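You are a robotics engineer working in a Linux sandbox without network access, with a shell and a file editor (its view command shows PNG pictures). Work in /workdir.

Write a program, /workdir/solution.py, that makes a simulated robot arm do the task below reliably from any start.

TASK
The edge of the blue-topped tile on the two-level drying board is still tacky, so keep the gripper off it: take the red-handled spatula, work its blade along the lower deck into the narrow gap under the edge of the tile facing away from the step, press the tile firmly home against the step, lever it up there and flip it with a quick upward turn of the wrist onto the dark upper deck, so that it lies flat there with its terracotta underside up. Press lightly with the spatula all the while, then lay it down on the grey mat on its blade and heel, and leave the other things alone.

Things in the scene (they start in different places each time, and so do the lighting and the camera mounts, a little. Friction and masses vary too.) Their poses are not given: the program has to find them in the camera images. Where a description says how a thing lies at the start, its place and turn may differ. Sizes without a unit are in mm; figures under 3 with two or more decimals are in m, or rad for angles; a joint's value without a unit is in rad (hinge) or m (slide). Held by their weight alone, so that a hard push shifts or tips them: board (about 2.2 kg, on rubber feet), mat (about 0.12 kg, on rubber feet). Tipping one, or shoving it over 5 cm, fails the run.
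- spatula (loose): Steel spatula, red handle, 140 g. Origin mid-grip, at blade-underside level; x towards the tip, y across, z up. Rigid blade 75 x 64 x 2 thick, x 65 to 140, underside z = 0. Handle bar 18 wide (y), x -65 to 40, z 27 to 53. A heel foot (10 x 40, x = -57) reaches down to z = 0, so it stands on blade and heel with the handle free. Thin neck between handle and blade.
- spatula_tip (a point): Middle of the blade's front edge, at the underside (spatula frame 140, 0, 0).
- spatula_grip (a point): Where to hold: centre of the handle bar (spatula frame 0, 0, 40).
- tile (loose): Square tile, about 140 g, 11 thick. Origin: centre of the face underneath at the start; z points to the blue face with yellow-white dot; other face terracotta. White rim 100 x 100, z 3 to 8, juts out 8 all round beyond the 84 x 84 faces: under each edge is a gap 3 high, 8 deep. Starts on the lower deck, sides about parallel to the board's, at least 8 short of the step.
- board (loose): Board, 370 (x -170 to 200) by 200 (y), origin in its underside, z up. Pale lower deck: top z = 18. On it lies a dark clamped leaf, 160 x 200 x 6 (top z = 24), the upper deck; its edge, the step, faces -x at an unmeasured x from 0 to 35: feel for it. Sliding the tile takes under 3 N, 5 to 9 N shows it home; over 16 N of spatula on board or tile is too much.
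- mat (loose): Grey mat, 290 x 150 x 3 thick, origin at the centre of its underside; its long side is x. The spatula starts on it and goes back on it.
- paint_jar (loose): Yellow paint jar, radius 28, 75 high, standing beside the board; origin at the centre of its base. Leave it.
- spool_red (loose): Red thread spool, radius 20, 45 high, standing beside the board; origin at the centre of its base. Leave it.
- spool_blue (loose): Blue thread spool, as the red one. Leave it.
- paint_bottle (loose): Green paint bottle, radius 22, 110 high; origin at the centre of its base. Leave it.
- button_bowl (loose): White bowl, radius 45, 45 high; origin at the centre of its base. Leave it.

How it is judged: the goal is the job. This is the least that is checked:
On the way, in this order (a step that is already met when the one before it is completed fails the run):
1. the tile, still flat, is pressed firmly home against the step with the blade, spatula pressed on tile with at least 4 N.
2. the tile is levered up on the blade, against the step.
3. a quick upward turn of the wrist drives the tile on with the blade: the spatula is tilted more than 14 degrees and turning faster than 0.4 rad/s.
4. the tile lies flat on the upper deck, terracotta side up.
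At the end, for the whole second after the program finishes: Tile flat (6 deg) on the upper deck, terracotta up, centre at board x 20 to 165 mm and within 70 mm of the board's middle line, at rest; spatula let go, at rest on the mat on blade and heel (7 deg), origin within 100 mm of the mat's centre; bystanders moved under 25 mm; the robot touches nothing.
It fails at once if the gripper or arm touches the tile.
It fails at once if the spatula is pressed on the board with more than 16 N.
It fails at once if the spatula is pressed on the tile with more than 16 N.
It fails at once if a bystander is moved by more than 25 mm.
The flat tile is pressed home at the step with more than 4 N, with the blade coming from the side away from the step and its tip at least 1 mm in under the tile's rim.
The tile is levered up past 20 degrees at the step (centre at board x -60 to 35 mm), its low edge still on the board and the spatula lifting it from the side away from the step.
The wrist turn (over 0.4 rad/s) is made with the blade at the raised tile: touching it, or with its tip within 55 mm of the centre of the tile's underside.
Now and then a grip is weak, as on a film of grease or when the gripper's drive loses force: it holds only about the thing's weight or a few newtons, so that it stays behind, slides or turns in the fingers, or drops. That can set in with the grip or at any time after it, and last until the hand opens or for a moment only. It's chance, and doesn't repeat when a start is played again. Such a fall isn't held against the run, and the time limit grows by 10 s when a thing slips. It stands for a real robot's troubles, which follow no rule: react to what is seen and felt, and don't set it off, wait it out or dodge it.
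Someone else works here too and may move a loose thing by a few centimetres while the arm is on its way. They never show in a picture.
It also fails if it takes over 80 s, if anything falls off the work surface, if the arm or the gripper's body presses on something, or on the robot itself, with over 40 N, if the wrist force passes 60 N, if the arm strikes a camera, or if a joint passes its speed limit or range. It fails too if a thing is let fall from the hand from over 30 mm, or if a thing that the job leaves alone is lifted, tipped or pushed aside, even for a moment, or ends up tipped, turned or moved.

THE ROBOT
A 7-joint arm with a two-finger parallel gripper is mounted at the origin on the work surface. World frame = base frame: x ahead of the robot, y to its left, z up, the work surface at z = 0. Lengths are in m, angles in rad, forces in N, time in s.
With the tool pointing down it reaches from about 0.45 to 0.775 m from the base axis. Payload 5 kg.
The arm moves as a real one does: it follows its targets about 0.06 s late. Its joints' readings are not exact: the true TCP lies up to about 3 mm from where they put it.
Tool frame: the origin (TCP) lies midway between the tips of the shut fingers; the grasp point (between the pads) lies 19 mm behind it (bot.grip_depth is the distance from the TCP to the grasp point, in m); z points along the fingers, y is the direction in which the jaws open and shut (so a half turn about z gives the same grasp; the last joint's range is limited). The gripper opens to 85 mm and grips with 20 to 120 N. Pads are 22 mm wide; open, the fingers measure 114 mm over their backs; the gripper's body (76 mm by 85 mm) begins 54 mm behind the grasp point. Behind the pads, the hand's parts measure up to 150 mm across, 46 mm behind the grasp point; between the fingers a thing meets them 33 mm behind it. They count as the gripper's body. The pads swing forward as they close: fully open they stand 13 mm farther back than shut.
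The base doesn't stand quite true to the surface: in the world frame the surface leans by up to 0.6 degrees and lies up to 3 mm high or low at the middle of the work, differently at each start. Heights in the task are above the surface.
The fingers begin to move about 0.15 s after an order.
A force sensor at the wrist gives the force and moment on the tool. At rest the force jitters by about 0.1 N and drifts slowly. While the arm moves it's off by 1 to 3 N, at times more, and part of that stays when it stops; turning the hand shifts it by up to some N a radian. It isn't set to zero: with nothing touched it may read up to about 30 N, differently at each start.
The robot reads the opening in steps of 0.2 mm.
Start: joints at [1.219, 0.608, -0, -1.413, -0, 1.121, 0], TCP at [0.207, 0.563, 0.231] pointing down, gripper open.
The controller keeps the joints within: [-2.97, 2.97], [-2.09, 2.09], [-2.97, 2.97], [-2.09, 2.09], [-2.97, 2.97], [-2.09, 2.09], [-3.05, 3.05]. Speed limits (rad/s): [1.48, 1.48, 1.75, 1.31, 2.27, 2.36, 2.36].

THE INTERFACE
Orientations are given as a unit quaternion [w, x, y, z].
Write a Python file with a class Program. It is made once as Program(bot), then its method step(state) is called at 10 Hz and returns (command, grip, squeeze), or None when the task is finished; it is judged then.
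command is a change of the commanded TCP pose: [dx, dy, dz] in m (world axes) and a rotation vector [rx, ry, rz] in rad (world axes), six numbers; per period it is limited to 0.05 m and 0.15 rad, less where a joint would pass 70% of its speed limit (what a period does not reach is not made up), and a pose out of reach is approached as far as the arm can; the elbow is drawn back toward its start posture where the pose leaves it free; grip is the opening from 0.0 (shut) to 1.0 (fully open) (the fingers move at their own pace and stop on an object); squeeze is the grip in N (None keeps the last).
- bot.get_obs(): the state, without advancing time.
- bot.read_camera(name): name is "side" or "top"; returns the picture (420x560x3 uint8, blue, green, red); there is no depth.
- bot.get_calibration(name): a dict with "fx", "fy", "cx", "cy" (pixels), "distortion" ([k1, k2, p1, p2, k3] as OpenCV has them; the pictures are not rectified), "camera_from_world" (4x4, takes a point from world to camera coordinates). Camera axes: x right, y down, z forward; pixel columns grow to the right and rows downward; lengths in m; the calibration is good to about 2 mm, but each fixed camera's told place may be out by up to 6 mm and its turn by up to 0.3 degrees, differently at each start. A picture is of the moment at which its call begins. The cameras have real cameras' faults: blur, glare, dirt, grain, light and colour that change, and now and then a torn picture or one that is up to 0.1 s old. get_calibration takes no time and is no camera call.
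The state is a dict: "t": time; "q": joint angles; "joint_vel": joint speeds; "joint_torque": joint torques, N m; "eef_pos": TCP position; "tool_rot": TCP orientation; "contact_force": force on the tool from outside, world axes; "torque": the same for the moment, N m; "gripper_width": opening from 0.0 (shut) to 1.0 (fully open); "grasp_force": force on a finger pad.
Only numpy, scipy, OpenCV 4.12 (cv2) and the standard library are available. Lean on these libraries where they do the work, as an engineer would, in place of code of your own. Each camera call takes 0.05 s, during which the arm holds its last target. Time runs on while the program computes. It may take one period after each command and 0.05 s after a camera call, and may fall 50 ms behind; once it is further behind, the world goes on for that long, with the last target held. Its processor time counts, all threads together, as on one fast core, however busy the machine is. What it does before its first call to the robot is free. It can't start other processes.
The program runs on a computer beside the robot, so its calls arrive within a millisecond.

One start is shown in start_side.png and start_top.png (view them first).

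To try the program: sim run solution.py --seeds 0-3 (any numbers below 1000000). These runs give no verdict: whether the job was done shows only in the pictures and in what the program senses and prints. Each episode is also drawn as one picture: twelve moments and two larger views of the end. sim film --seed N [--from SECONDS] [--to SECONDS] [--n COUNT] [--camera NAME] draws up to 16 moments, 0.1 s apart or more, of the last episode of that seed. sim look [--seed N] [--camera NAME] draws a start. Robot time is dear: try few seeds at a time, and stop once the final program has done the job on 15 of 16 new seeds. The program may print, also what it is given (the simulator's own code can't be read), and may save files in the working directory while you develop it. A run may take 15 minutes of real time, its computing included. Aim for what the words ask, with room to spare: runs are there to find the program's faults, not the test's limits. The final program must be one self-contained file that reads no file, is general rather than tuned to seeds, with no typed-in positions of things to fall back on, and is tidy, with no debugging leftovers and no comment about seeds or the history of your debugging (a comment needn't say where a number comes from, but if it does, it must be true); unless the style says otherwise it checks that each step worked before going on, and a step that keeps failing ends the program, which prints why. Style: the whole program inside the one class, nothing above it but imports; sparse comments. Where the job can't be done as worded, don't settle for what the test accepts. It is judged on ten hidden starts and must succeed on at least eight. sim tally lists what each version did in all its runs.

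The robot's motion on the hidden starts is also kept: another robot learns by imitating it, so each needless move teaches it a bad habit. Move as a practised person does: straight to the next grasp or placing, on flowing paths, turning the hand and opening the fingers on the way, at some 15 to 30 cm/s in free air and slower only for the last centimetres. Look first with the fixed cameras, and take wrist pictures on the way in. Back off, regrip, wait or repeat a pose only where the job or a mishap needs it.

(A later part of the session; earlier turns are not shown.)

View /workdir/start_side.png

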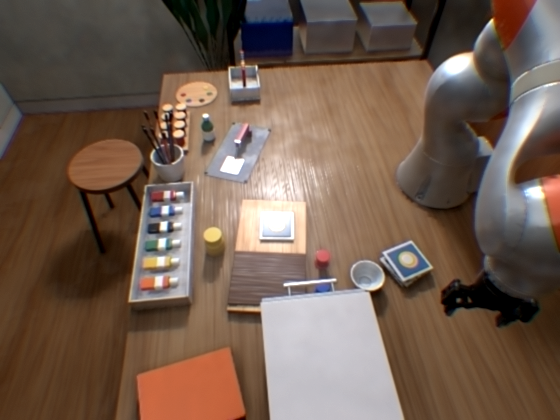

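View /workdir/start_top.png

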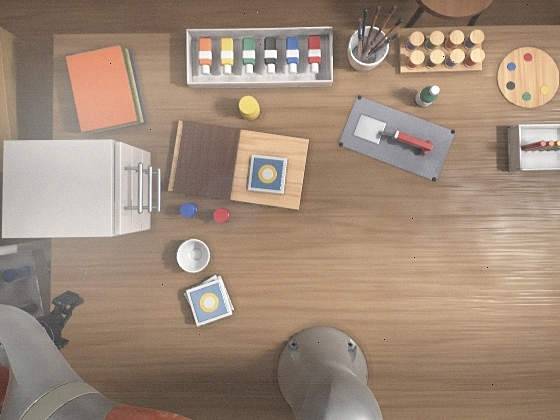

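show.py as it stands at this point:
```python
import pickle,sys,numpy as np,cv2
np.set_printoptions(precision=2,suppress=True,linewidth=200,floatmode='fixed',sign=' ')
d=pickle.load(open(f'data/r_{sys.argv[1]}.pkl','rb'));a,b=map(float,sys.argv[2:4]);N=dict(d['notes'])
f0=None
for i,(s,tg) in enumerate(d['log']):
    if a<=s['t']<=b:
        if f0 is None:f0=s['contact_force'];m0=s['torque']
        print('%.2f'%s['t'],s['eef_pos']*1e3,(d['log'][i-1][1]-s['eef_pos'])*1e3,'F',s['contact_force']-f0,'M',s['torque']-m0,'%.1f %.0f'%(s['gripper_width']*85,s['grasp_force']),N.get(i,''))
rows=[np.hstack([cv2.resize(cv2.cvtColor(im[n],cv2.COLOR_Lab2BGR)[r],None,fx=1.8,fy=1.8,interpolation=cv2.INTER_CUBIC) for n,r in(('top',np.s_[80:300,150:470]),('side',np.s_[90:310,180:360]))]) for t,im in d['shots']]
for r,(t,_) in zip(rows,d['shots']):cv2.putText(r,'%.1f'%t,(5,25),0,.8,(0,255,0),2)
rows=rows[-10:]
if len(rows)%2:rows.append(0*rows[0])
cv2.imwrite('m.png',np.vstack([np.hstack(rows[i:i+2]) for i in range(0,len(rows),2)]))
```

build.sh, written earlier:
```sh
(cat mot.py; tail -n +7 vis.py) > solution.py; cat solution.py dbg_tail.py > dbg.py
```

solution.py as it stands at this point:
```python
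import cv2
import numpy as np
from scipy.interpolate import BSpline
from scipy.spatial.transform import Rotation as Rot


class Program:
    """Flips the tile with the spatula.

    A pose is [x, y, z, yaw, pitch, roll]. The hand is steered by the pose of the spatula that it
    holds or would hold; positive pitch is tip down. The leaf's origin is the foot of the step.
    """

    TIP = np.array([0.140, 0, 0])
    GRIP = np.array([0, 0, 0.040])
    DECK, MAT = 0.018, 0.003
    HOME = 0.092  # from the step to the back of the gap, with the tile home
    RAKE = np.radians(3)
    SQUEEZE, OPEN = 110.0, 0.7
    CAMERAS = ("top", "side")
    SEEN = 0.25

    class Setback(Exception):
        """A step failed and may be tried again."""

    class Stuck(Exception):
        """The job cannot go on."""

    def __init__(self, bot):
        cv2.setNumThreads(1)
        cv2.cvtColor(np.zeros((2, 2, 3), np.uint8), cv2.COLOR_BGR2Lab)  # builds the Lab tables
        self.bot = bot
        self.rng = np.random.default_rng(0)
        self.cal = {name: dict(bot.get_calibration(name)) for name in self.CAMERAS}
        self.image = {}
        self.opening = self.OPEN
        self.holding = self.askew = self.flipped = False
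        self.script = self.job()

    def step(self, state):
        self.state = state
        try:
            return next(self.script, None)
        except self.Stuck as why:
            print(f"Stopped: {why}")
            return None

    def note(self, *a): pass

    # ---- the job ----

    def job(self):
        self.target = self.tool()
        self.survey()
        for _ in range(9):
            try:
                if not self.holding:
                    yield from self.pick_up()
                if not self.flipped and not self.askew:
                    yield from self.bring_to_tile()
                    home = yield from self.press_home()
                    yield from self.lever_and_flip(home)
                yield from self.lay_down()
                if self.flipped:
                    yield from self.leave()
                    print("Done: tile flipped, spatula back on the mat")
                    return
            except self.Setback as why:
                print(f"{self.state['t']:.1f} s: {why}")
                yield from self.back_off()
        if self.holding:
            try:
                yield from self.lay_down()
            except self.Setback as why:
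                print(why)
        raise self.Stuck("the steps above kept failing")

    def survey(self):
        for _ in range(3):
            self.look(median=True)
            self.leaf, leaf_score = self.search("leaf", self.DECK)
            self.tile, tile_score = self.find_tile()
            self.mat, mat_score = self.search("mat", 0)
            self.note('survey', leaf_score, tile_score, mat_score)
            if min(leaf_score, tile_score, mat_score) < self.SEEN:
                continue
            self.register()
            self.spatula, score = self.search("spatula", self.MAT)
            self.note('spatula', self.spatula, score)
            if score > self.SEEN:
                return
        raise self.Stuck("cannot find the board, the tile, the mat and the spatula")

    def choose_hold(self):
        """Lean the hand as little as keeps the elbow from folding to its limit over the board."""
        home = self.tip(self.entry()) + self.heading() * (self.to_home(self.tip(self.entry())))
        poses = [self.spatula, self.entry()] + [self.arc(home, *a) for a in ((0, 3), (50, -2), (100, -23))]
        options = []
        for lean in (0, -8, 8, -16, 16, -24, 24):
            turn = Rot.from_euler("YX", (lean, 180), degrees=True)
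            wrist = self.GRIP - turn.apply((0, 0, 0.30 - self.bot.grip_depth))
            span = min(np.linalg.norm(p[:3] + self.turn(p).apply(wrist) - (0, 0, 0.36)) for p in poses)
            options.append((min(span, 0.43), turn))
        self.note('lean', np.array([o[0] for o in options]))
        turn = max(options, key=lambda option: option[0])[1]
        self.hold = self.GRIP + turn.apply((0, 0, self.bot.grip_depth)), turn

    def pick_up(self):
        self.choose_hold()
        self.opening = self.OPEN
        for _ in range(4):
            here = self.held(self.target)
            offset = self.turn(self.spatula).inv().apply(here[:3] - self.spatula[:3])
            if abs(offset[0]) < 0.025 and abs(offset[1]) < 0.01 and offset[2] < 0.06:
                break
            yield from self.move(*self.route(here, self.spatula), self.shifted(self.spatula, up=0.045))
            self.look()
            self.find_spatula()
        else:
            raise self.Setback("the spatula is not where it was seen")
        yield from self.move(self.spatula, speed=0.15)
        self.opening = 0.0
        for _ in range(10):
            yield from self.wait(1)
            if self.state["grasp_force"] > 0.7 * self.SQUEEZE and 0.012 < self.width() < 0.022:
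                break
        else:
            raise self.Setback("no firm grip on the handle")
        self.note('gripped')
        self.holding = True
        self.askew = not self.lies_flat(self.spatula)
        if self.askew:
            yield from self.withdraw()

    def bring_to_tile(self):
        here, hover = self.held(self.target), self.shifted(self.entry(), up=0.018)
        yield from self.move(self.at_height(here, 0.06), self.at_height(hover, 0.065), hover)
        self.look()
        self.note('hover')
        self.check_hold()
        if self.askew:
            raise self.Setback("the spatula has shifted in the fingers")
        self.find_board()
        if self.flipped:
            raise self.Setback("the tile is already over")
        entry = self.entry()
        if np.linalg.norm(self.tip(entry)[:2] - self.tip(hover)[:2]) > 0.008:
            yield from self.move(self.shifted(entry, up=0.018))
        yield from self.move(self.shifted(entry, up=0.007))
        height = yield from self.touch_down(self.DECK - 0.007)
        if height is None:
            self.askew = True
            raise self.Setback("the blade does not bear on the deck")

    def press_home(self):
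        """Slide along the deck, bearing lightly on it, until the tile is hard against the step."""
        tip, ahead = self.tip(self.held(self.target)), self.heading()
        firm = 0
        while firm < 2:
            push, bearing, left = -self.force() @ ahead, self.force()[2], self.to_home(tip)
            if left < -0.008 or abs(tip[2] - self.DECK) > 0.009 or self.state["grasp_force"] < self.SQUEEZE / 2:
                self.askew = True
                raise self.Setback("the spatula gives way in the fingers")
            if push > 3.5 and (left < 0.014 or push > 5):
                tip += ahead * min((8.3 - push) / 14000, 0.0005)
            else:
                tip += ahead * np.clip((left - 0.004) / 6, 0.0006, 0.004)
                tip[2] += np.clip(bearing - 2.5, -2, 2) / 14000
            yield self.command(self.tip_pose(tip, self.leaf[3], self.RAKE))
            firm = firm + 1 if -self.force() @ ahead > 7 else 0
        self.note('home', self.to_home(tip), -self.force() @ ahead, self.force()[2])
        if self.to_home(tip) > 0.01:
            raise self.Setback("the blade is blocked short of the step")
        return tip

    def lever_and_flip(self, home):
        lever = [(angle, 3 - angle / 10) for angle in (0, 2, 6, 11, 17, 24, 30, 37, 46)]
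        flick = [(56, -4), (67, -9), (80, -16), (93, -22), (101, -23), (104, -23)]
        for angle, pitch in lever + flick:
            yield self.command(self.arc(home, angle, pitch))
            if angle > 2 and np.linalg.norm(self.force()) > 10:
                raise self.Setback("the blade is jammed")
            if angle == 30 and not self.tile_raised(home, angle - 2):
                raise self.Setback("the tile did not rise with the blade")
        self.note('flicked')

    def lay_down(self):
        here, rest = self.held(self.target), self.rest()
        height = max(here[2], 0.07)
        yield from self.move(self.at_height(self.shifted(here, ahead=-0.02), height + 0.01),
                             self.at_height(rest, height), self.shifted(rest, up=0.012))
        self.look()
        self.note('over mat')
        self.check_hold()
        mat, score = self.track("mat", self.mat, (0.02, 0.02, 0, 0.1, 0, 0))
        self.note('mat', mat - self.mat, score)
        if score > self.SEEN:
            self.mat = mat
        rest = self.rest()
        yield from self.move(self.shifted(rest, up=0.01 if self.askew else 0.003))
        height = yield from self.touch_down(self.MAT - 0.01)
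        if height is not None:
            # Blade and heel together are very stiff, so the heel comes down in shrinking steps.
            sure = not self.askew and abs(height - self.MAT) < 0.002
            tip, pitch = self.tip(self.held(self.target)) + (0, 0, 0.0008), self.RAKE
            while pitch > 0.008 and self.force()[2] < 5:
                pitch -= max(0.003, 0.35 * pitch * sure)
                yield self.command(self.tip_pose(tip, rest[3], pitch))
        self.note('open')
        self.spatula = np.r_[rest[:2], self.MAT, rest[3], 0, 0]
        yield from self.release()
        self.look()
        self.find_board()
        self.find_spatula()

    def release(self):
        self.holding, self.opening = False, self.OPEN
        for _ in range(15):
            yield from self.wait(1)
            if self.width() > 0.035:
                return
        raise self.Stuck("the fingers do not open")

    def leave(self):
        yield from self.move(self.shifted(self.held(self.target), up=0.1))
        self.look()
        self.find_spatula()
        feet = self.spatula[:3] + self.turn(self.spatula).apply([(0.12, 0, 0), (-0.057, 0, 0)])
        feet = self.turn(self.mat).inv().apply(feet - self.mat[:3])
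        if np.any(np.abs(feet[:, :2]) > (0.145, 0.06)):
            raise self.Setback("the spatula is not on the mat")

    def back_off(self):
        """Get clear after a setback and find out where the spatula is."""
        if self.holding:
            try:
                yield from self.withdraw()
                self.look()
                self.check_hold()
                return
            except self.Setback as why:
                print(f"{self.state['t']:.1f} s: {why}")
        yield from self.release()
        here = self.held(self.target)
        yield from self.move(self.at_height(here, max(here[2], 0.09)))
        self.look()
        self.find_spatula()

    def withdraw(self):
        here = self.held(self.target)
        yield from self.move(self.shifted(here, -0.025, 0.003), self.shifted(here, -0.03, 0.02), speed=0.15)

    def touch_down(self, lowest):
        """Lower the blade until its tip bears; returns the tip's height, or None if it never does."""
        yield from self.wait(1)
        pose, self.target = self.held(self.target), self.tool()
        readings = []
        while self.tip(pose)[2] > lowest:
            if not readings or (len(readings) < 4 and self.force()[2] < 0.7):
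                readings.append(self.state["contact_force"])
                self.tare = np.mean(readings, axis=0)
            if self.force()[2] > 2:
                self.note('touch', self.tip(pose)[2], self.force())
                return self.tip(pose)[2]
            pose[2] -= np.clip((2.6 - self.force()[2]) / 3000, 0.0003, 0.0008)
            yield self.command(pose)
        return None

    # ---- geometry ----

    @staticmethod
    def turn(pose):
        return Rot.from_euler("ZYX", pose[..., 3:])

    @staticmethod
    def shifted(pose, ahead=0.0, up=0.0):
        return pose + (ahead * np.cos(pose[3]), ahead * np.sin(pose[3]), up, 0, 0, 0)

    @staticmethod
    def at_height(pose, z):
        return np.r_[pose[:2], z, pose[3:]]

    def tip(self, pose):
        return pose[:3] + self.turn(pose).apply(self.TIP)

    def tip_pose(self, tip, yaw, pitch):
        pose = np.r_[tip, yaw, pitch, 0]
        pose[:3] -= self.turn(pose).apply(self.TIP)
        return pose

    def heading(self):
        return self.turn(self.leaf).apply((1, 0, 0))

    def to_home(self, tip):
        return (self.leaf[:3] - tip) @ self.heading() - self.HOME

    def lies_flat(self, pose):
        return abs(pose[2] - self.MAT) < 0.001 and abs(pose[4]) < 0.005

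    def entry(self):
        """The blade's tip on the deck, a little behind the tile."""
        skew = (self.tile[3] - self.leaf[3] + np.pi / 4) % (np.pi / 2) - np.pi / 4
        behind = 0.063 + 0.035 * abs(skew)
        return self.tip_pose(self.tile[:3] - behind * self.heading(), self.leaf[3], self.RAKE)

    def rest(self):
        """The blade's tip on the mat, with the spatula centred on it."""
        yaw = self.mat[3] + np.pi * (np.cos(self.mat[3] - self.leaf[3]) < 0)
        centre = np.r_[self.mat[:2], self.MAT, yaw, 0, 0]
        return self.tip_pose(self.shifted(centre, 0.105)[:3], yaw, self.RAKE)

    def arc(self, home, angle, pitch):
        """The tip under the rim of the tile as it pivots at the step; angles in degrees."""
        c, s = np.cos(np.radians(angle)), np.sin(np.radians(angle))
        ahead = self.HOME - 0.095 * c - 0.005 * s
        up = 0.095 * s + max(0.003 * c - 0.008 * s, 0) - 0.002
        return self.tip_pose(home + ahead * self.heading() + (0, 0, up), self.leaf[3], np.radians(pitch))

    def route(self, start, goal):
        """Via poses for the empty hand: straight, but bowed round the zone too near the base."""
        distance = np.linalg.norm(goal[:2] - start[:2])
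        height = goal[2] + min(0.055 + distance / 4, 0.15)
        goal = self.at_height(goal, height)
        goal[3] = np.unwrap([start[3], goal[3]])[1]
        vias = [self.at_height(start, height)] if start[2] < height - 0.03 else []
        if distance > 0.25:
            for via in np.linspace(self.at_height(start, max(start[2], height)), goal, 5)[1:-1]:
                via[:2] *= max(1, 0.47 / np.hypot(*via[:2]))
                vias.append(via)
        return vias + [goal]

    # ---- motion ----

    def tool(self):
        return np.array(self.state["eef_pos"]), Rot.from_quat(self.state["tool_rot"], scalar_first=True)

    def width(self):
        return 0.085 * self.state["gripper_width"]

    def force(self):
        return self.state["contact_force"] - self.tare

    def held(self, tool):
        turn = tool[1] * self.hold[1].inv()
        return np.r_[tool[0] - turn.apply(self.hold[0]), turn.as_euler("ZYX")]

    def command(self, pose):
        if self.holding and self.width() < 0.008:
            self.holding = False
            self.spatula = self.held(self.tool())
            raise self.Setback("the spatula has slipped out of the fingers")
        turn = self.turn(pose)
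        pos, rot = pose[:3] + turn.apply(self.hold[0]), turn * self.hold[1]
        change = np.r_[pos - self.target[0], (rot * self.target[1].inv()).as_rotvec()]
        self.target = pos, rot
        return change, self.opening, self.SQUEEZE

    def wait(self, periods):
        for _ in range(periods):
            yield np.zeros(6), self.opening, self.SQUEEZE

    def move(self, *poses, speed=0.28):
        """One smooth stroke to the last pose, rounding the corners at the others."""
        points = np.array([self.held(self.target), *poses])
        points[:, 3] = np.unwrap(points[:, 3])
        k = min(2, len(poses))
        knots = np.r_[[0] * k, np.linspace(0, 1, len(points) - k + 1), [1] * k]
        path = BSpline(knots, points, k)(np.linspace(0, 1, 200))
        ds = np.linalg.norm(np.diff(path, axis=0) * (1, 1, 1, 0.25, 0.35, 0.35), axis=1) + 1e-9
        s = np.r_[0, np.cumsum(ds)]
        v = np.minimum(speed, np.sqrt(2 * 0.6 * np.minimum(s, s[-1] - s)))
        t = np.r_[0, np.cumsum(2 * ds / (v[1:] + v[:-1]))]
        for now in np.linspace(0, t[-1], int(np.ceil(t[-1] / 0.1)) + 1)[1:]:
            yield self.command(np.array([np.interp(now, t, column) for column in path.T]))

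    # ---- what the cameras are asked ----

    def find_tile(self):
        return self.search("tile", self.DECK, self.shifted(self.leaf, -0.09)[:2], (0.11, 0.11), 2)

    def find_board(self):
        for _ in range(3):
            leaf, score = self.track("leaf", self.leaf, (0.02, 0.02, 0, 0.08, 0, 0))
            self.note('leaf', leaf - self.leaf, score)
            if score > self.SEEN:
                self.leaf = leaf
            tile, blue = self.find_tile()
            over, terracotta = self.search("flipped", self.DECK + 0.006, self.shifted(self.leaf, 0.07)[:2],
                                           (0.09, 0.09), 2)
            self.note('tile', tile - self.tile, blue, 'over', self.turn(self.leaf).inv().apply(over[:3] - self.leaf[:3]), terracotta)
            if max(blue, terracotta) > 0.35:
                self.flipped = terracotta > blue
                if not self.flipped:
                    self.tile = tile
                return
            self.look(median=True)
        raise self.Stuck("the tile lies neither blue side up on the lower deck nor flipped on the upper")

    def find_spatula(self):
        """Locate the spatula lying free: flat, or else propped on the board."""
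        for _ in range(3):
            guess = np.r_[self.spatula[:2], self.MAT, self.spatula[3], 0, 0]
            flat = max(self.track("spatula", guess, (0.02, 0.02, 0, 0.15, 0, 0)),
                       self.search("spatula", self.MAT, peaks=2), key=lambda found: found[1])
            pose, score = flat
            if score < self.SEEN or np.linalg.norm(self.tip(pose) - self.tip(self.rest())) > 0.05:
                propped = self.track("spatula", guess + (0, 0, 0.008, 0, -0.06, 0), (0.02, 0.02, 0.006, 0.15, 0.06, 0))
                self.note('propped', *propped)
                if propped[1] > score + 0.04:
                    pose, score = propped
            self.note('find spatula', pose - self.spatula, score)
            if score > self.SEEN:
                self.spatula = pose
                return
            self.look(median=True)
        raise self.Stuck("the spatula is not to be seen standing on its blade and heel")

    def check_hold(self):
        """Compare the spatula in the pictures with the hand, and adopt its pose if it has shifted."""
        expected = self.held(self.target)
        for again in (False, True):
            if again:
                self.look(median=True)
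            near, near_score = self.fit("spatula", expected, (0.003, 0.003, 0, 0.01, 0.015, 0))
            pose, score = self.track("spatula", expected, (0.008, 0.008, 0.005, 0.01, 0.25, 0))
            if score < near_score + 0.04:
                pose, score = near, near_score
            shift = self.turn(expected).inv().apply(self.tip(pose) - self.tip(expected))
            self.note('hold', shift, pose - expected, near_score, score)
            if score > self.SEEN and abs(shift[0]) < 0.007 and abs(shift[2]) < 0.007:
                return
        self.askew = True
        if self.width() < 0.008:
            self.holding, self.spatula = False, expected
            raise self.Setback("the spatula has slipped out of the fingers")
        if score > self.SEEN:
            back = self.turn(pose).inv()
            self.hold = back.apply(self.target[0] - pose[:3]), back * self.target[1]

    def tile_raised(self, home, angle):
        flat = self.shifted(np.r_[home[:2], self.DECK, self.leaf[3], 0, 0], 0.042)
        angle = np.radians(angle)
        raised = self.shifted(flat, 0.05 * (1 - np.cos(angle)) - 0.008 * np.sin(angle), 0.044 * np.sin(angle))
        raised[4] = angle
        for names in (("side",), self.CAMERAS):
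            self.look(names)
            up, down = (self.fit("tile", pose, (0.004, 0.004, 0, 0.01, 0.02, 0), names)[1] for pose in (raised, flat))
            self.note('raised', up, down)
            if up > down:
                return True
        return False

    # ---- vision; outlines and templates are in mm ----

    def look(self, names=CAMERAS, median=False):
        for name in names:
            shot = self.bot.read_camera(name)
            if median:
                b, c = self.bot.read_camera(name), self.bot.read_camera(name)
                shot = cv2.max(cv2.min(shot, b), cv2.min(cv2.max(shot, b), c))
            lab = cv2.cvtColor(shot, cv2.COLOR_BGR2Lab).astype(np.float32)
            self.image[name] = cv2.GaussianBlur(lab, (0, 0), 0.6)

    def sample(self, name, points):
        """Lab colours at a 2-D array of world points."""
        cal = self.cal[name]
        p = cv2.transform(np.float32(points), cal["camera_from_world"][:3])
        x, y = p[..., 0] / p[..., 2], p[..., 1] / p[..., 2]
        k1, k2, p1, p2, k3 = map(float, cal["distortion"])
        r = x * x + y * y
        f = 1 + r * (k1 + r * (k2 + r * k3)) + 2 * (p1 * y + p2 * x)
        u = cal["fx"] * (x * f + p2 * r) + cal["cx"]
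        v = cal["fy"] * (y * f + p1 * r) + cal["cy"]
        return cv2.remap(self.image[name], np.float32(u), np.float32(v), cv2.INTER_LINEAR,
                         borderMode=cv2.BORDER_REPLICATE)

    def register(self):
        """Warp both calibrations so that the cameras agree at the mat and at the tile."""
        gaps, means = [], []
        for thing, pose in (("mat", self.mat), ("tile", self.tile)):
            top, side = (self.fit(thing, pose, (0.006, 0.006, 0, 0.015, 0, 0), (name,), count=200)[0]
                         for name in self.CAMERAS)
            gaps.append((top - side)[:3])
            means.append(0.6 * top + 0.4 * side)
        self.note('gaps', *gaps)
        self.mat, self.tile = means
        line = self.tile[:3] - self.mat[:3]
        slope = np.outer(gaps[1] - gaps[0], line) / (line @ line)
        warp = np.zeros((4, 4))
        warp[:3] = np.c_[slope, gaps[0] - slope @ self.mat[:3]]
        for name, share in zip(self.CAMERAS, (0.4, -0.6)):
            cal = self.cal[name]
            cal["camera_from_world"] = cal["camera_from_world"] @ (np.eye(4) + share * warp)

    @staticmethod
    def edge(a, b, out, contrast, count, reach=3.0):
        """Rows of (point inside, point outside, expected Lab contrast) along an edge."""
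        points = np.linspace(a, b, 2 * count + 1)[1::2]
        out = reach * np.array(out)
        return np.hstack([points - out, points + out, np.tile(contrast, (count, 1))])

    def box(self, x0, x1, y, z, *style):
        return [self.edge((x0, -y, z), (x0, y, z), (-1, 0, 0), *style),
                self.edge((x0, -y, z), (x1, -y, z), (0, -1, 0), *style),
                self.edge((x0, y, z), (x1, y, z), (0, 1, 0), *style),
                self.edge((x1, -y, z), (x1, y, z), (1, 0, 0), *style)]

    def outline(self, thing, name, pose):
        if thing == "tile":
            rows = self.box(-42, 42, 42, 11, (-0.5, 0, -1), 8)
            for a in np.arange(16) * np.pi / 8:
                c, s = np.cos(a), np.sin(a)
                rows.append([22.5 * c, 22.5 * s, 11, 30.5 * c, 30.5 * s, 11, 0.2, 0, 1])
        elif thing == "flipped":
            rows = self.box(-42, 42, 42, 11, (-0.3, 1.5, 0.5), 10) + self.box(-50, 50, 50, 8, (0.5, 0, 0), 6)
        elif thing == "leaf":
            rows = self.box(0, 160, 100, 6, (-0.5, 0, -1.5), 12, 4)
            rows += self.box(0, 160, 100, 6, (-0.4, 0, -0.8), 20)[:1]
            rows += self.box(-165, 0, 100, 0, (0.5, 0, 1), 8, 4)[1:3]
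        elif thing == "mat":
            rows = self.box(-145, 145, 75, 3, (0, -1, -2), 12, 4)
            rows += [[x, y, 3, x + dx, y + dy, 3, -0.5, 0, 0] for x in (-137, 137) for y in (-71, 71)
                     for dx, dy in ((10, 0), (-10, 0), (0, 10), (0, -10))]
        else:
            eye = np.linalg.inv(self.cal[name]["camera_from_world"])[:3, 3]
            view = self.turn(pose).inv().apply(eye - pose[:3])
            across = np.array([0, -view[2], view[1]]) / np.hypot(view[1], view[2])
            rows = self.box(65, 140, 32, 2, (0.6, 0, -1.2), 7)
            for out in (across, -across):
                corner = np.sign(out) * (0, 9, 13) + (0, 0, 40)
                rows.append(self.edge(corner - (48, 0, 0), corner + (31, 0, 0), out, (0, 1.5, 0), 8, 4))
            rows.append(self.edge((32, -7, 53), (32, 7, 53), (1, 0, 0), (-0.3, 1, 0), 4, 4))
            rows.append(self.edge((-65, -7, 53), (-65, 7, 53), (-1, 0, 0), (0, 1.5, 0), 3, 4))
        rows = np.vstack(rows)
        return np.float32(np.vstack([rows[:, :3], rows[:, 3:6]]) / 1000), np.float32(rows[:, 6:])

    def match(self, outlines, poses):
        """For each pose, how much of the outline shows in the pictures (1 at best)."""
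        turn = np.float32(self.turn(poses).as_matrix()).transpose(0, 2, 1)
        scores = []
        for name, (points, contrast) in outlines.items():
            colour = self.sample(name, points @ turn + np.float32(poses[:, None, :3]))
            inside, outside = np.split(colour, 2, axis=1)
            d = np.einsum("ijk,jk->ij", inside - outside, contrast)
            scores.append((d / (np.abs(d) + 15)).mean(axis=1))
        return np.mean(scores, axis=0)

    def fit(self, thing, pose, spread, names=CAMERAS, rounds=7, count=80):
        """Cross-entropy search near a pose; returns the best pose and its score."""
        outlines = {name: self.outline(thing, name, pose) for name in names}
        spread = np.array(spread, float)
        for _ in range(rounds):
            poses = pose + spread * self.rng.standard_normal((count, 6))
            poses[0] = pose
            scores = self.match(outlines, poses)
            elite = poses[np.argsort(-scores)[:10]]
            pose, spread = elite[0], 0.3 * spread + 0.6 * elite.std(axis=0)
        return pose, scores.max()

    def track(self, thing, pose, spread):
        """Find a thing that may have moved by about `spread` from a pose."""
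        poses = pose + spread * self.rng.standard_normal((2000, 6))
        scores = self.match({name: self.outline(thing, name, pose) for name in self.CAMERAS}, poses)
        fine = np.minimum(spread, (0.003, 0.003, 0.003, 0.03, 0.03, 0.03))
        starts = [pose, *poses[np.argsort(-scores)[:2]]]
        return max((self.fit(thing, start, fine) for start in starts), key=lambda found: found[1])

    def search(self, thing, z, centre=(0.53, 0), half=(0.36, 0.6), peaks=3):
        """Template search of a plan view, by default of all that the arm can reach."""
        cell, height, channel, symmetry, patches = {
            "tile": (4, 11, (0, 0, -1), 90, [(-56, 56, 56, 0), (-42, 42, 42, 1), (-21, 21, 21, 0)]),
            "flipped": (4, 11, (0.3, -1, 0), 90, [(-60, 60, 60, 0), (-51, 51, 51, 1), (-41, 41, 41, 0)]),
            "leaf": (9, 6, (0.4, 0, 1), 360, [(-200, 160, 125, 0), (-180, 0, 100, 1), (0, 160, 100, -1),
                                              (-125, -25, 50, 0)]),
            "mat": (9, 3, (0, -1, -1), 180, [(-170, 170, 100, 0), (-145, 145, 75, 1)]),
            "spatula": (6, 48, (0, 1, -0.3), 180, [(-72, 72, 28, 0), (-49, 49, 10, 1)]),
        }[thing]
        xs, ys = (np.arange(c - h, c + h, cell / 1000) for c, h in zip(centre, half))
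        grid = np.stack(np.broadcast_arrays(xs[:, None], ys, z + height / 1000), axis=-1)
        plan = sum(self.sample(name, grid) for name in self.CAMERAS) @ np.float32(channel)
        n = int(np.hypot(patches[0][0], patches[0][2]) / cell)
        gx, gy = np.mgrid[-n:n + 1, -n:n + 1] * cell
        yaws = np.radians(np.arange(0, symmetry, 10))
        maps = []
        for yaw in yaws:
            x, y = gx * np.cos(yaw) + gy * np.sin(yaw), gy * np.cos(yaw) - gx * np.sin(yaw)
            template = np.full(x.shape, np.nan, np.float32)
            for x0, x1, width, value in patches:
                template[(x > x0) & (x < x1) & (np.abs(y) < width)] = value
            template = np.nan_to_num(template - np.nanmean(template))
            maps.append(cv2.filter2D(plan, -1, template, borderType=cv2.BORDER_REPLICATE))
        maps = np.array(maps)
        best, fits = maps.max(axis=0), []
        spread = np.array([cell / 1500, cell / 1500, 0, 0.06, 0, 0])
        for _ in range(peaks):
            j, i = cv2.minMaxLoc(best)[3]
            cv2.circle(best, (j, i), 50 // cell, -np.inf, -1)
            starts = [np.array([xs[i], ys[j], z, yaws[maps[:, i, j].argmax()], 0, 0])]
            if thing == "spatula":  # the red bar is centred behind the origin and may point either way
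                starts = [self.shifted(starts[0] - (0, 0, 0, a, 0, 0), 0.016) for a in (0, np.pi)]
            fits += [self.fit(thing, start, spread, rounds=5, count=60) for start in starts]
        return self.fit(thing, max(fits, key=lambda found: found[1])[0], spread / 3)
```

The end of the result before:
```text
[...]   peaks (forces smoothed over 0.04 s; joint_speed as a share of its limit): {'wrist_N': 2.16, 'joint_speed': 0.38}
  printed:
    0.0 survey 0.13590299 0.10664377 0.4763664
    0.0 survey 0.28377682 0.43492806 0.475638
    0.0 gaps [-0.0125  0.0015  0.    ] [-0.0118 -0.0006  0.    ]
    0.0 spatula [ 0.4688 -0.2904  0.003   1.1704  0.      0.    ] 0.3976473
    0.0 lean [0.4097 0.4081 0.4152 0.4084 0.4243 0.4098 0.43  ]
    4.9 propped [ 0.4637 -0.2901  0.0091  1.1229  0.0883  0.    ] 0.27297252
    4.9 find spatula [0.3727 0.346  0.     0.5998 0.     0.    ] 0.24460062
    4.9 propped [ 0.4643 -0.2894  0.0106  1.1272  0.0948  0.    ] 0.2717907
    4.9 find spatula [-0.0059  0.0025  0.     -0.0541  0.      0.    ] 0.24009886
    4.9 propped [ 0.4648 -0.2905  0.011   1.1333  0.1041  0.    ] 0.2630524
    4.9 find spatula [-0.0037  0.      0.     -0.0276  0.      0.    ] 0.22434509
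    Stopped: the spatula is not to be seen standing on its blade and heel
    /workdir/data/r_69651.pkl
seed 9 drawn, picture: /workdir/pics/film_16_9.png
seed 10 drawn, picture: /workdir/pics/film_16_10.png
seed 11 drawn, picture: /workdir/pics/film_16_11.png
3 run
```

```bash
cd /workdir; python3 show.py 45943 10.9 13.3; cp m.png m1.png;  python3 show.py 69651 0 0
```

View /workdir/m.png

```text
10.91 [590.02 -61.36  45.37] [-0.20  0.37 -0.20] F [ 0.00  0.00  0.00] M [ 0.00  0.00  0.00] 16.4 108 
11.01 [589.95 -60.78  45.38] [-0.21  0.38 -0.20] F [-0.35  0.46 -0.37] M [-0.01  0.01  0.01] 16.4 108 
11.11 [589.86 -60.17  45.38] [-0.20  0.37 -0.21] F [-0.22  0.50  0.00] M [ 0.01  0.01  0.00] 16.4 108 
11.21 [589.81 -59.63  45.39] [-0.22  0.42 -0.20] F [ 0.25 -1.45  0.11] M [-0.36 -0.12  0.00] 16.4 108 
11.31 [589.87 -59.27  45.48] [-0.36  0.65 -0.27] F [ 1.10 -4.38  1.37] M [-0.94 -0.33 -0.02] 16.4 108 
11.41 [589.91 -59.08  45.55] [-0.42  0.63 -0.35] F [ 1.65 -5.79  1.77] M [-1.28 -0.39  0.01] 16.4 108 
11.51 [589.91 -59.06  45.57] [-0.42  0.65 -0.36] F [ 1.73 -6.17  2.11] M [-1.36 -0.39  0.04] 16.4 108 home
11.61 [589.88 -60.10  45.94] [-0.01 -1.28  0.26] F [-0.99  1.42 -2.36] M [ 0.05 -0.04 -0.01] 16.4 108 
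11.71 [589.91 -61.55  47.64] [-0.01 -0.04  1.12] F [-0.92  1.26 -4.17] M [-0.10 -0.04  0.00] 16.4 107 
11.81 [589.91 -61.62  51.50] [ 0.00 -0.05  2.33] F [-0.44  1.99 -3.91] M [-0.13 -0.05 -0.01] 16.4 107 
11.91 [589.90 -61.39  57.25] [-0.06  0.28  2.84] F [-0.53  0.92 -3.26] M [-0.15 -0.07 -0.02] 16.4 107 
12.01 [589.77 -60.31  64.08] [-0.14  0.82  3.30] F [ 0.03  0.64 -3.06] M [-0.19 -0.09 -0.02] 16.4 107 
12.11 [589.47 -57.86  72.11] [-0.25  1.54  3.90] F [-0.65  2.13 -4.42] M [-0.20 -0.11 -0.03] 16.4 107 
12.21 [589.07 -54.39  80.14] [-0.35  1.86  3.27] F [-0.70  0.13 -3.71] M [-0.28 -0.10  0.01] 16.4 107 raised
12.36 [588.31 -49.63  87.72] [-0.32  2.69  3.65] F [-0.35  0.89 -3.38] M [-0.32 -0.10 -0.00] 16.4 107 
12.46 [587.43 -42.26  96.25] [-0.60  4.25  4.08] F [-0.74  1.25 -2.75] M [-0.32 -0.09 -0.01] 16.4 107 
12.56 [586.20 -31.64 102.95] [-0.88  5.24  1.90] F [ 0.27  0.39 -1.88] M [-0.38 -0.05  0.04] 16.4 107 
12.66 [584.50 -18.05 103.06] [-1.13  6.62 -1.87] F [ 0.54 -0.92  1.17] M [-0.23  0.02  0.04] 16.4 108 
12.76 [ 582.07    0.13   95.17] [-1.47  9.72 -5.11] F [ 0.70 -2.68  3.71] M [ 0.43  0.22  0.03] 16.4 109 
12.86 [ 579.12   22.50   82.89] [-1.62 11.21 -6.11] F [-0.38 -0.31  8.39] M [ 1.37  0.43  0.12] 16.4 109 
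12.96 [ 577.26   32.41   76.52] [ 0.51 -0.80  0.55] F [-0.56  1.73 -3.82] M [-0.64 -0.07 -0.01] 16.4 108 
13.06 [ 578.18   28.28   77.69] [ 0.40 -2.88  0.64] F [-0.27  2.08 -2.54] M [-0.62 -0.11 -0.03] 16.4 108 
13.16 [ 579.29   20.22   80.47] [ 0.57 -4.64  1.75] F [-1.21  1.27 -2.58] M [-0.63 -0.11 -0.02] 16.4 108 
13.26 [ 580.46   11.21   85.97] [ 0.42 -3.54  3.19] F [ 0.21  0.01 -3.19] M [-0.65 -0.12 -0.03] 16.4 108 
0.00 [ 206.74  563.23  231.31] [ 259.14 -860.64 -160.39] F [ 0.00  0.00  0.00] M [ 0.00  0.00  0.00] 85.0 0 lean
```

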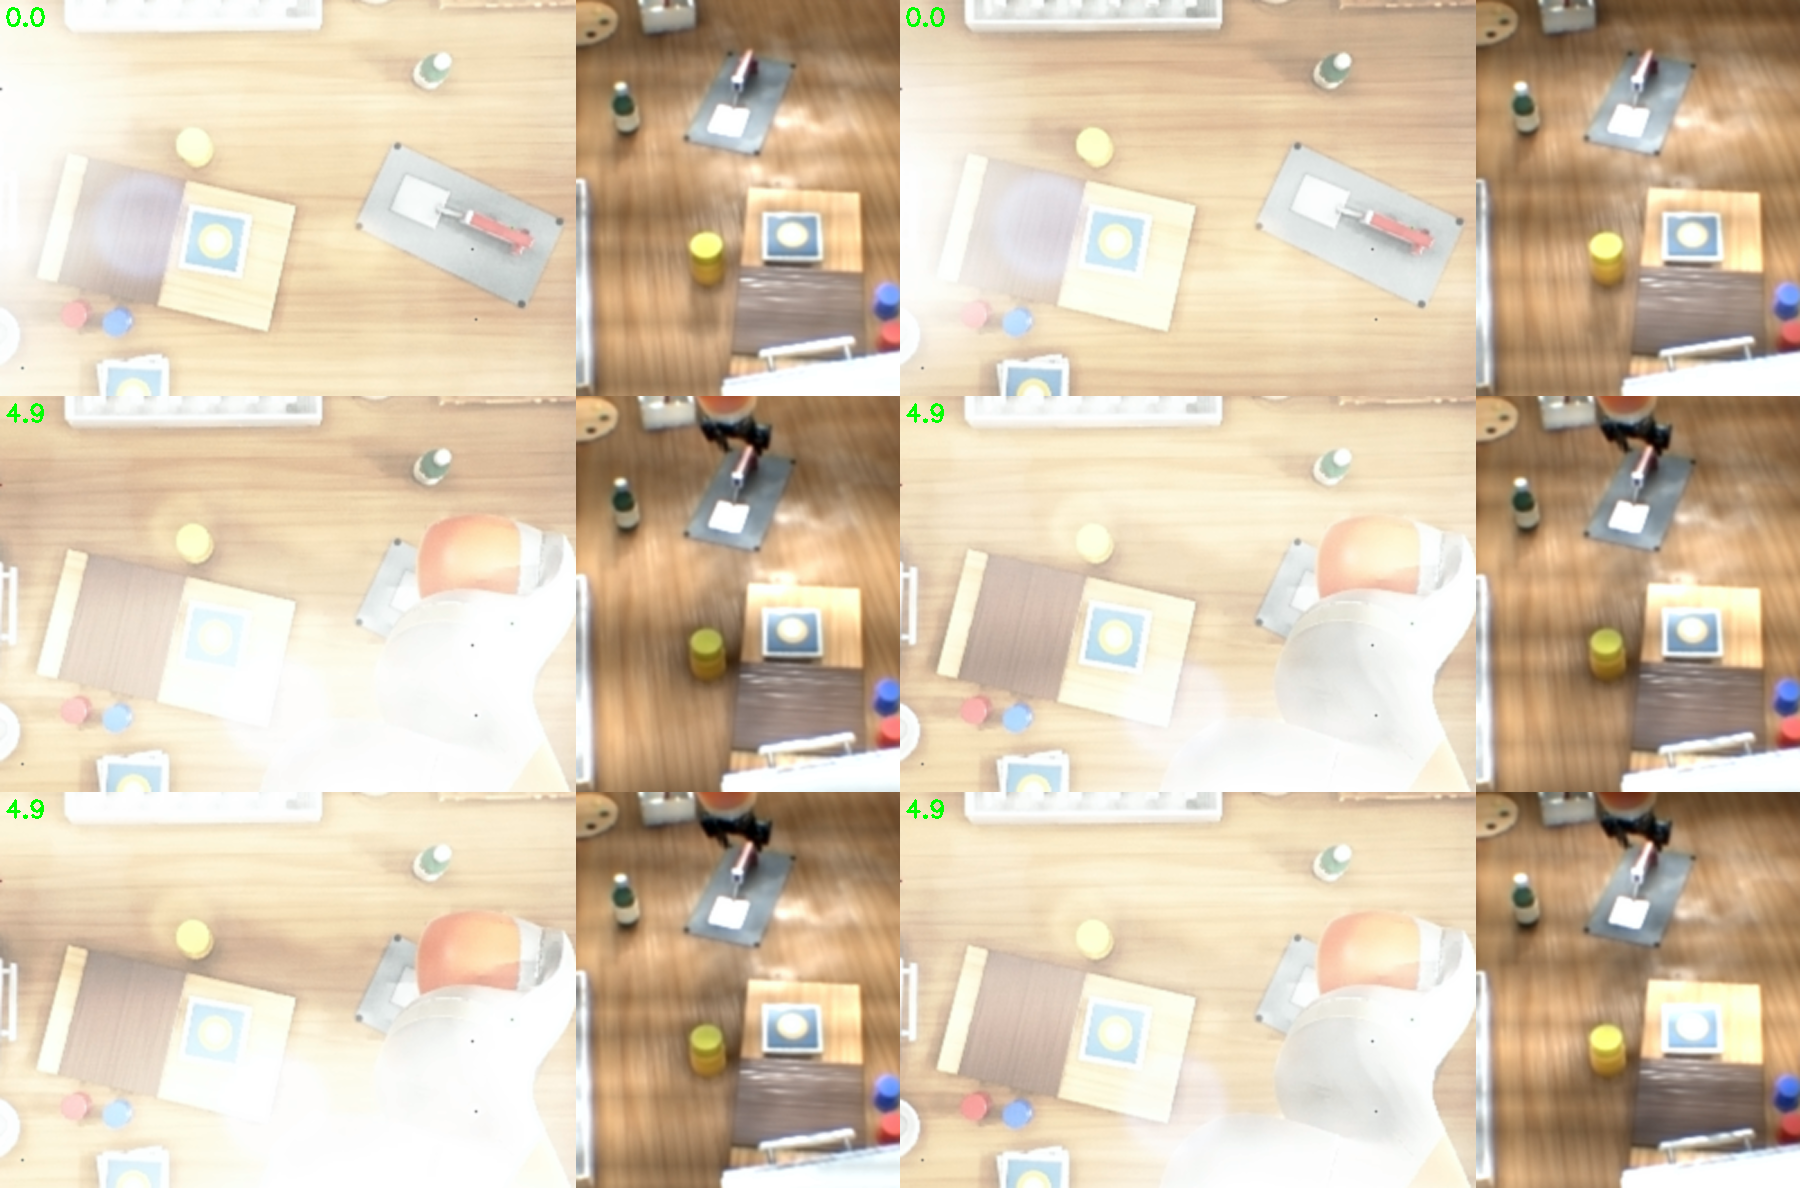

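```bash
cd /workdir; cat > ed.py <<'E'
def edit(*pairs):
    s=open('solution.py').read()
    for p in pairs:
        if len(p)==2:
            assert s.count(p[0])==1,(s.count(p[0]),p[0]); s=s.replace(*p)
        else:
            i=s.index(p[0]);j=s.index(p[1],i) if p[1] else len(s);s=s[:i]+p[2]+s[j:]
    open('solution.py','w').write(s)
E
python3 - <<'E'
from ed import edit
edit(
('''            self.leaf, leaf_score = self.search("leaf"''','''            self.note('survey\'''','''            # Other tiles lie about: ours is the one with the step beside it.
            pairs = [(tile, self.track("leaf", self.shifted(tile[0] + (0, 0, 0, a, 0, 0), 0.08),
                                       (0.015, 0.015, 0, 0.04, 0, 0), 700))
                     for tile in self.search("tile", self.DECK, peaks=5)[:2] for a in np.arange(-2, 2) * np.pi / 2]
            (self.tile, tile_score), (self.leaf, leaf_score) = max(pairs, key=lambda p: p[0][1] * p[1][1])
            self.mat, mat_score = self.search("mat", 0, peaks=5)[0]
'''),
('self.search("spatula", self.MAT)\n','self.search("spatula", self.MAT)[0]\n'),
('min(span, 0.43)','min(span, 0.424)'),
('''        ahead = self.HOME - 0.095''','''        return self.tip_pose(home''','''        radius = 0.096 + 0.0027 * (angle / 90) ** 2
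        ahead = self.HOME - radius * c - 0.005 * s
        up = radius * s + max(0.003 * c - 0.008 * s, 0) - 0.002
'''),
('''short of the step")
        return tip
''','''short of the step")
        return tip - 0.0008 * ahead + (0, 0, 0.001)  # less the spring of arm and fingers
'''),
('(0.11, 0.11), 2)','(0.11, 0.11), 2)[0]'),('(0.09, 0.09), 2)','(0.09, 0.09), 2)[0]'),
('''            flat = max(self.track("spatula"''','''            if score < self.SEEN or''','''            pose, score = self.track("spatula", guess, (0.02, 0.02, 0, 0.15, 0, 0))
            if score < 0.35 or np.linalg.norm(pose[:2] - guess[:2]) > 0.006:
                pose, score = max((pose, score), *self.search("spatula", self.MAT, guess[:2], (0.25, 0.25)),
                                  key=lambda found: found[1])
'''),
('''        rows = np.vstack(rows)
        return np.float32''','''    def fit(''','''        rows = np.vstack(rows)
        rows[self.hidden(eye, pose[:3] + self.turn(pose).apply(rows[:, :3] / 1000)), 6:] = 0
        return np.float32(np.vstack([rows[:, :3], rows[:, 3:6]]) / 1000), np.float32(rows[:, 6:])

    def hidden(self, eye, points):
        """Which points lie behind the hand or the forearm, taken as a chain of balls."""
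        (pos, rot), q = self.tool(), self.state["q"]
        hand = pos - np.outer((0.09, 0.15, 0.22, self.WRIST), rot.apply((0, 0, 1)))
        elbow = self.SHOULDER + Rot.from_euler("ZY", q[:2]).apply((0, 0, 0.42))
        centres = np.vstack([hand, np.linspace(hand[-1], elbow, 6)[1:]])
        rays = (points - eye) / np.linalg.norm(points - eye, axis=1, keepdims=True)
        miss = np.linalg.norm(np.cross(rays[:, None], centres - eye), axis=2)
        return (miss < [0.05, 0.045, 0.06, 0.09] + [0.08] * 5).any(axis=1)

    def match(self, outlines, poses):
        """For each pose, how well the unhidden outline shows in the pictures (1 at best)."""
        turn = np.float32(self.turn(poses).as_matrix()).transpose(0, 2, 1)
        total, shown = 0, []
        for name, (points, contrast) in outlines.items():
            colour = self.sample(name, points @ turn + np.float32(poses[:, None, :3]))
            inside, outside = np.split(colour, 2, axis=1)
            d = np.einsum("ijk,jk->ij", inside - outside, contrast)
            total += (d / (np.abs(d) + 12)).sum(axis=1)
            shown.extend(contrast.any(axis=1))
        return total / max(np.sum(shown), len(shown) / 2)

'''),
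('''            eye = np.linalg.inv(self.cal[name]["camera_from_world"])[:3, 3]
''',''),
('''    def outline(self, thing, name, pose):
''','''    def outline(self, thing, name, pose):
        eye = np.linalg.inv(self.cal[name]["camera_from_world"])[:3, 3]
'''),
('''    RAKE =''','''    SHOULDER, WRIST = np.array([0, 0, 0.36]), 0.30  # the wrist's centre is this far behind the TCP
    RAKE ='''),
('0.30 - self.bot','self.WRIST - self.bot'),('- (0, 0, 0.36))','- self.SHOULDER)'),
('''            "leaf": (9, 6''','''            "mat": (9''',''),
('''        return self.fit(thing, max(fits''',None,'''        fits.sort(key=lambda found: -found[1])
        return [self.fit(thing, fits[0][0], spread / 3)] + fits[1:]
'''),
('all that the arm can reach.','all that the arm can reach; best fit first.'),
('''            if score > self.SEEN and abs(shift[0]) < 0.007 and abs(shift[2]) < 0.007:
                return
''','''            if score > self.SEEN and abs(shift[0]) < 0.009 and abs(shift[2]) < 0.008:
                # What little remains is the cameras' own error.
                for cal in self.cal.values():
                    matrix = cal["camera_from_world"]
                    matrix[:, 3] += matrix[:, :2] @ (self.tip(pose) - self.tip(expected))[:2]
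                return
'''),
('(0.003, 0.003, 0, 0.01, 0.015, 0)','(0.004, 0.004, 0, 0, 0.01, 0)'),
('(0.008, 0.008, 0.005, 0.01, 0.25, 0)','(0.008, 0.008, 0.005, 0, 0.25, 0)'),
('self.shifted(entry, up=0.007)','self.shifted(entry, up=0.006)'),
('''        self.look()
        self.find_board()
        self.find_spatula()
''','''        self.find_board()
        if not self.flipped:
            self.look()
            self.find_spatula()
'''),
('def track(self, thing, pose, spread):','def track(self, thing, pose, spread, count=1500):'),('(2000, 6)','(count, 6)'),
('self.tip(hover)[:2]) > 0.008','self.tip(hover)[:2]) > 0.012'),
)
E
cat >> dbg_tail.py <<'E'
    def lever_and_flip(s,home):
        out=[]
        try:
            for c in super().lever_and_flip(home):
                yield c
                p=s.held(s.tool());t=s.tip(p)-home;x=s.HOME-t@s.heading();z=t[2]+.002
                a=np.arctan2(z,x);x-=.005*np.sin(a)
                out.append('%.0f/%.0f/%.1f/%.1f'%(np.degrees(np.arctan2(z,x)),-np.degrees(p[4]),np.hypot(x,z)*1e3,s.force()[2]))
        finally: print('   arc',*out[3:])
E
sh build.sh; sim run dbg.py --seeds 9,11,0,1 || sim run dbg.py --seeds 11
```

```text
seed 9: ran (19.07 s, 0.42 s of it while the program computed)
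  peaks (forces smoothed over 0.04 s; joint_speed as a share of its limit): {'wrist_N': 10.03, 'joint_speed': 0.46}
  printed:
    0.0 survey 0.5150437127976191 0.5332381327946981 0.5888082385063171
    0.0 gaps [ 0.0014 -0.0087  0.    ] [ 0.0036 -0.0105 -0.    ]
    0.0 spatula [ 0.4921 -0.1818  0.003   0.7147  0.      0.    ] 0.5282930860332414
    0.0 lean [0.424 0.424 0.424 0.424 0.424 0.424 0.424]
    4.3 find spatula [ 0.0003 -0.001  -0.      0.0143  0.      0.    ] 0.4128488468218453
    5.5 gripped
    7.2 hover
    7.2 hold [-0.0012 -0.0052  0.0007] [ 0.0053 -0.0006 -0.      0.     -0.0051  0.    ] 0.6164872718579841 0.6164872718579841
    7.2 leaf [-0.0067  0.0071  0.     -0.0001  0.      0.    ] 0.5884422120593843
    7.2 tile [-0.005   0.0006 -0.      0.0053  0.      0.    ] 0.7099652290344238 over [0.0316 0.0363 0.006 ] 0.16009999811649323
    8.7 touch 0.01639406728378683 [-0.2055 -0.2765  3.5732]
    11.3 home 0.0004809348951768655 7.943739771817287 4.706706470543828
    12.0 raised 0.7381013234456381 0.6237348318099976
    12.9 flicked
       arc 10/-2/96.2/-1.7 15/-2/96.2/-0.8 21/-1/96.2/-0.6 27/-0/96.3/-0.1 34/0/96.4/-2.1 42/1/96.5/-0.4 51/3/96.6/0.5 62/7/96.7/0.5 74/13/96.9/0.7 87/19/97.6/-0.4 97/23/98.4/-2.2 103/23/99.4/0.2
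    14.9 over mat
    14.9 hold [-0.0037  0.0048 -0.0031] [-0.006   0.0008  0.     -0.      0.021   0.    ] 0.5177051710045856 0.5177051710045856
    14.9 mat [ 0.0013 -0.0004  0.      0.0041  0.      0.    ] 0.5911380856536156
    16.0 touch 0.0018131397090875856 [-0.517  -0.3027  3.5076]
    16.5 open
    16.8 leaf [ 0.0049 -0.0026 -0.      0.0102  0.      0.    ] 0.5986847650437128
    16.8 tile [-0.1017  0.0952 -0.     -0.0249  0.      0.    ] 0.3698661724726359 over [0.0503 0.011  0.006 ] 0.6868998408317566
    17.7 find spatula [ 0.0009 -0.0005 -0.     -0.0021  0.      0.    ] 0.5029209180809986
    Done: tile flipped, spatula back on the mat
    /workdir/data/r_45943.pkl
seed 11: ran (19.37 s, 0.42 s of it while the program computed)
  peaks (forces smoothed over 0.04 s; joint_speed as a share of its limit): {'wrist_N': 10.06, 'joint_speed': 0.59}
  printed:
    0.0 survey 0.30210052217756 0.4696202278137207 0.5221885442733765
    0.0 gaps [-0.0125  0.0019  0.    ] [-0.0118 -0.0008  0.    ]
    0.0 spatula [ 0.4688 -0.2903  0.003   1.1685  0.      0.    ] 0.4505925646015242
    0.0 lean [0.4085 0.4066 0.4142 0.4069 0.4235 0.4084 0.424 ]
    4.8 find spatula [-0.0147  0.0086  0.     -0.1505  0.      0.    ] 0.34913212
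    5.5 find spatula [0.0005 0.0002 0.     0.0041 0.     0.    ] 0.49164468
    6.7 gripped
    8.2 hover
    8.2 hold [-0.0018  0.0004 -0.0031] [-0.0008 -0.0016  0.      0.      0.0212  0.    ] 0.4662923 0.4662923
    8.2 leaf [-0.0058  0.0027  0.     -0.0023  0.      0.    ] 0.5190544371392317
    8.2 tile [0.0008 0.0021 0.     0.0026 0.     0.    ] 0.6898122237900556 over [0.0249 0.0085 0.006 ] 0.10067741572856903
    9.7 touch 0.016423541905535664 [-0.2722 -0.2549  3.561 ]
    11.7 home 0.004629342929164129 8.422477515469387 5.098161412001553
    12.4 raised 0.7310436566670736 0.5588728189468384
    13.3 flicked
       arc 10/-2/96.1/-0.2 15/-2/96.2/-0.8 21/-1/96.1/-1.3 27/-0/96.2/-0.6 34/0/96.3/-1.4 42/1/96.4/-2.1 51/3/96.5/-0.7 62/7/96.5/0.1 74/13/96.8/-0.6 87/19/97.6/0.8 97/23/98.8/0.5 103/23/99.5/0.2
    15.3 over mat
    15.3 hold [ 0.0003 -0.0017 -0.0047] [ 0.0017 -0.0004  0.     -0.      0.0336  0.    ] 0.42327636 0.42327636
    15.3 mat [-0.001   0.0025  0.     -0.0022  0.      0.    ] 0.6246379106894306
    16.3 touch 0.0020511650016102247 [-0.5489 -0.6099  2.6232]
    16.8 open
    17.1 leaf [-0.002  -0.0008  0.     -0.0121  0.      0.    ] 0.46790604364304317
    17.1 tile [ 0.0481  0.0898 -0.      0.1919  0.      0.    ] 0.1282761295636495 over [ 0.0498 -0.0171  0.006 ] 0.6665927767753601
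    18.0 find spatula [-0.014   0.0072 -0.     -0.1221  0.      0.    ] 0.35540199279785156
    Done: tile flipped, spatula back on the mat
    /workdir/data/r_69651.pkl
seed 0: ran (18.37 s, 0.42 s of it while the program computed)
  peaks (forces smoothed over 0.04 s; joint_speed as a share of its limit): {'wrist_N': 9.0, 'joint_speed': 0.57}
  printed:
    0.0 survey 0.5385372525169736 0.6368845303853353 0.6082216501235962
    0.0 gaps [ 0.006  -0.0016  0.    ] [ 0.0072 -0.002   0.    ]
    0.0 spatula [ 0.5055 -0.259   0.003   1.2152  0.      0.    ] 0.6490517410577512
    0.0 lean [0.424 0.424 0.424 0.424 0.424 0.424 0.424]
    4.5 find spatula [-0.0004  0.0002 -0.     -0.0077  0.      0.    ] 0.6150132155999904
    5.8 gripped
    6.8 hover
    6.8 hold [-0.0018 -0.0028 -0.0041] [ 0.0023 -0.0024  0.      0.      0.029   0.    ] 0.670051403899691 0.670051403899691
    6.8 leaf [-0.0048  0.0034  0.      0.023   0.      0.    ] 0.5727792467389788
    6.8 tile [-0.002   0.0032  0.      0.0179  0.      0.    ] 0.6522428592046102 over [ 0.0405 -0.0614  0.006 ] 0.10624946653842926
    8.3 touch 0.017968738908477923 [-0.4911 -1.0389  2.5738]
    10.9 home 0.004089530345017994 8.61794261013045 5.119381000130099
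    11.6 raised 0.696529229482015 0.5060911973317465
    12.5 flicked
       arc 10/-2/96.2/-1.1 15/-2/96.2/-2.0 21/-1/96.1/-1.4 27/-0/96.3/0.0 34/0/96.4/-0.7 42/1/96.4/-0.6 52/3/96.5/-0.2 62/7/96.6/0.3 74/13/96.7/-0.4 87/19/97.5/0.2 97/23/98.4/-0.6 103/23/99.4/1.1
    14.3 over mat
    14.3 hold [ 0.0002  0.0004 -0.0054] [-0.0003  0.0005  0.      0.      0.039   0.    ] 0.6649874518899357 0.6649874518899357
    14.3 mat [-0.0017  0.0024  0.      0.0068  0.      0.    ] 0.571844473652456
    15.3 touch 0.002120091760864606 [-0.3978 -0.7532  2.7465]
    15.8 open
    16.1 leaf [ 0.0013  0.0038  0.     -0.0118  0.      0.    ] 0.4477636700584775
    16.1 tile [ 0.0949  0.1141 -0.     -0.0834  0.      0.    ] 0.19046409924825033 over [0.044  0.0028 0.006 ] 0.7426280975341797
    17.0 find spatula [-0.0007  0.0012 -0.     -0.0039  0.      0.    ] 0.6279174290346295
    Done: tile flipped, spatula back on the mat
    /workdir/data/r_47173.pkl
seed 1: ran (31.12 s, 0.47 s of it while the program computed)
  peaks (forces smoothed over 0.04 s; joint_speed as a share of its limit): {'wrist_N': 9.52, 'joint_speed': 0.46}
  printed:
    0.0 survey 0.6100986117408389 0.7119371096293131 0.6462565660476685
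    0.0 gaps [-0.0031  0.0092  0.    ] [-0.003   0.0075 -0.    ]
    0.0 spatula [ 0.5539 -0.2209  0.003   0.8153  0.      0.    ] 0.4435083351883234
    0.0 lean [0.424 0.424 0.424 0.424 0.424 0.424 0.424]
    4.5 find spatula [ 0.  0. -0.  0.  0.  0.] 0.3165619373321533
    5.8 gripped
    7.5 hover
    7.5 hold [ 0.0027  0.0031 -0.0007] [-0.0036  0.002   0.      0.      0.0063  0.    ] 0.6162807859223465 0.6162807859223465
    7.5 leaf [ 0.0038 -0.0024  0.     -0.0061  0.      0.    ] 0.6552772521972656
    7.5 tile [ 0.0034 -0.0019 -0.      0.0008  0.      0.    ] 0.7830415566762289 over [0.0403 0.0549 0.006 ] 0.09076232463121414
    9.7 s: the blade does not bear on the deck
    10.3 hold [ 0.0031 -0.0007  0.0056] [ 0.      0.0033  0.      0.     -0.0386  0.    ] 0.6252614855766296 0.6252614855766296
    12.0 over mat
    12.0 hold [ 0.0013 -0.0003  0.005 ] [ 0.0011  0.0009  0.      0.     -0.0352  0.    ] 0.5319156646728516 0.5319156646728516
    12.0 mat [ 0.0026 -0.006   0.     -0.0028  0.      0.    ] 0.6687399920295266
    14.6 touch -0.0034588645914109665 [-0.0865  0.3754  3.5584]
    16.1 open
    16.4 leaf [-0.0012 -0.0046  0.     -0.0002  0.      0.    ] 0.6507443473452613
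    16.4 tile [-0.0011 -0.0045  0.      0.0008  0.      0.    ] 0.7918143272399902 over [0.0411 0.053  0.006 ] 0.08169067651033401
    16.4 find spatula [-0.0024 -0.0011 -0.      0.0073  0.      0.    ] 0.29611598581507587
    16.4 lean [0.424 0.424 0.424 0.424 0.424 0.424 0.424]
    17.3 gripped
    18.9 hover
    18.9 hold [ 0.0009  0.0023 -0.0012] [-0.0025  0.0004 -0.      0.      0.0089  0.    ] 0.6007905499688511 0.6007905499688511
    18.9 leaf [ 0.0024 -0.0002  0.      0.0012  0.      0.    ] 0.6357393718901134
    18.9 tile [ 0.0024 -0.0003 -0.     -0.0008  0.      0.    ] 0.7708447774251302 over [0.0397 0.0422 0.006 ] 0.07520434260368347
    20.3 touch 0.01782784538587907 [-0.021  -0.1219  2.6591]
    23.4 home 0.000399768831661762 8.176803391177204 4.83399755675543
    24.1 raised 0.7789690494537354 0.5644092957178751
    24.9 flicked
       arc 10/-2/96.2/-0.5 15/-2/96.2/-0.8 21/-1/96.2/-0.4 27/-0/96.3/-0.6 34/0/96.4/-0.9 42/1/96.4/-0.5 51/3/96.6/-0.3 62/7/96.7/-1.0 74/13/96.9/-1.5 87/19/97.6/-0.6 97/23/98.5/-1.5 103/23/99.4/-0.5
    27.0 over mat
    27.0 hold [ 0.0032 -0.0014 -0.0017] [0.0031 0.0017 0.     0.     0.0135 0.    ] 0.5966576712472098 0.5966576712472098
    27.0 mat [-0.0006 -0.002   0.     -0.0001  0.      0.    ] 0.6800692389993107
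    28.0 touch 0.0021460825457291534 [-0.1042  0.0337  2.3502]
    28.5 open
    28.8 leaf [-0.0024 -0.0033 -0.      0.0033  0.      0.    ] 0.5924739837646484
    28.8 tile [-0.0545  0.099   0.      0.0861  0.      0.    ] 0.12256158391634624 over [0.0521 0.015  0.006 ] 0.7666422724723816
    29.7 find spatula [-0.0006 -0.0014 -0.      0.0128  0.      0.    ] 0.38567699085582385
    Done: tile flipped, spatula back on the mat
    /workdir/data/r_12608.pkl
seed 0 drawn, picture: /workdir/pics/film_20_0.png
seed 1 drawn, picture: /workdir/pics/film_20_1.png
seed 9 drawn, picture: /workdir/pics/film_20_9.png
seed 11 drawn, picture: /workdir/pics/film_20_11.png
4 run
```

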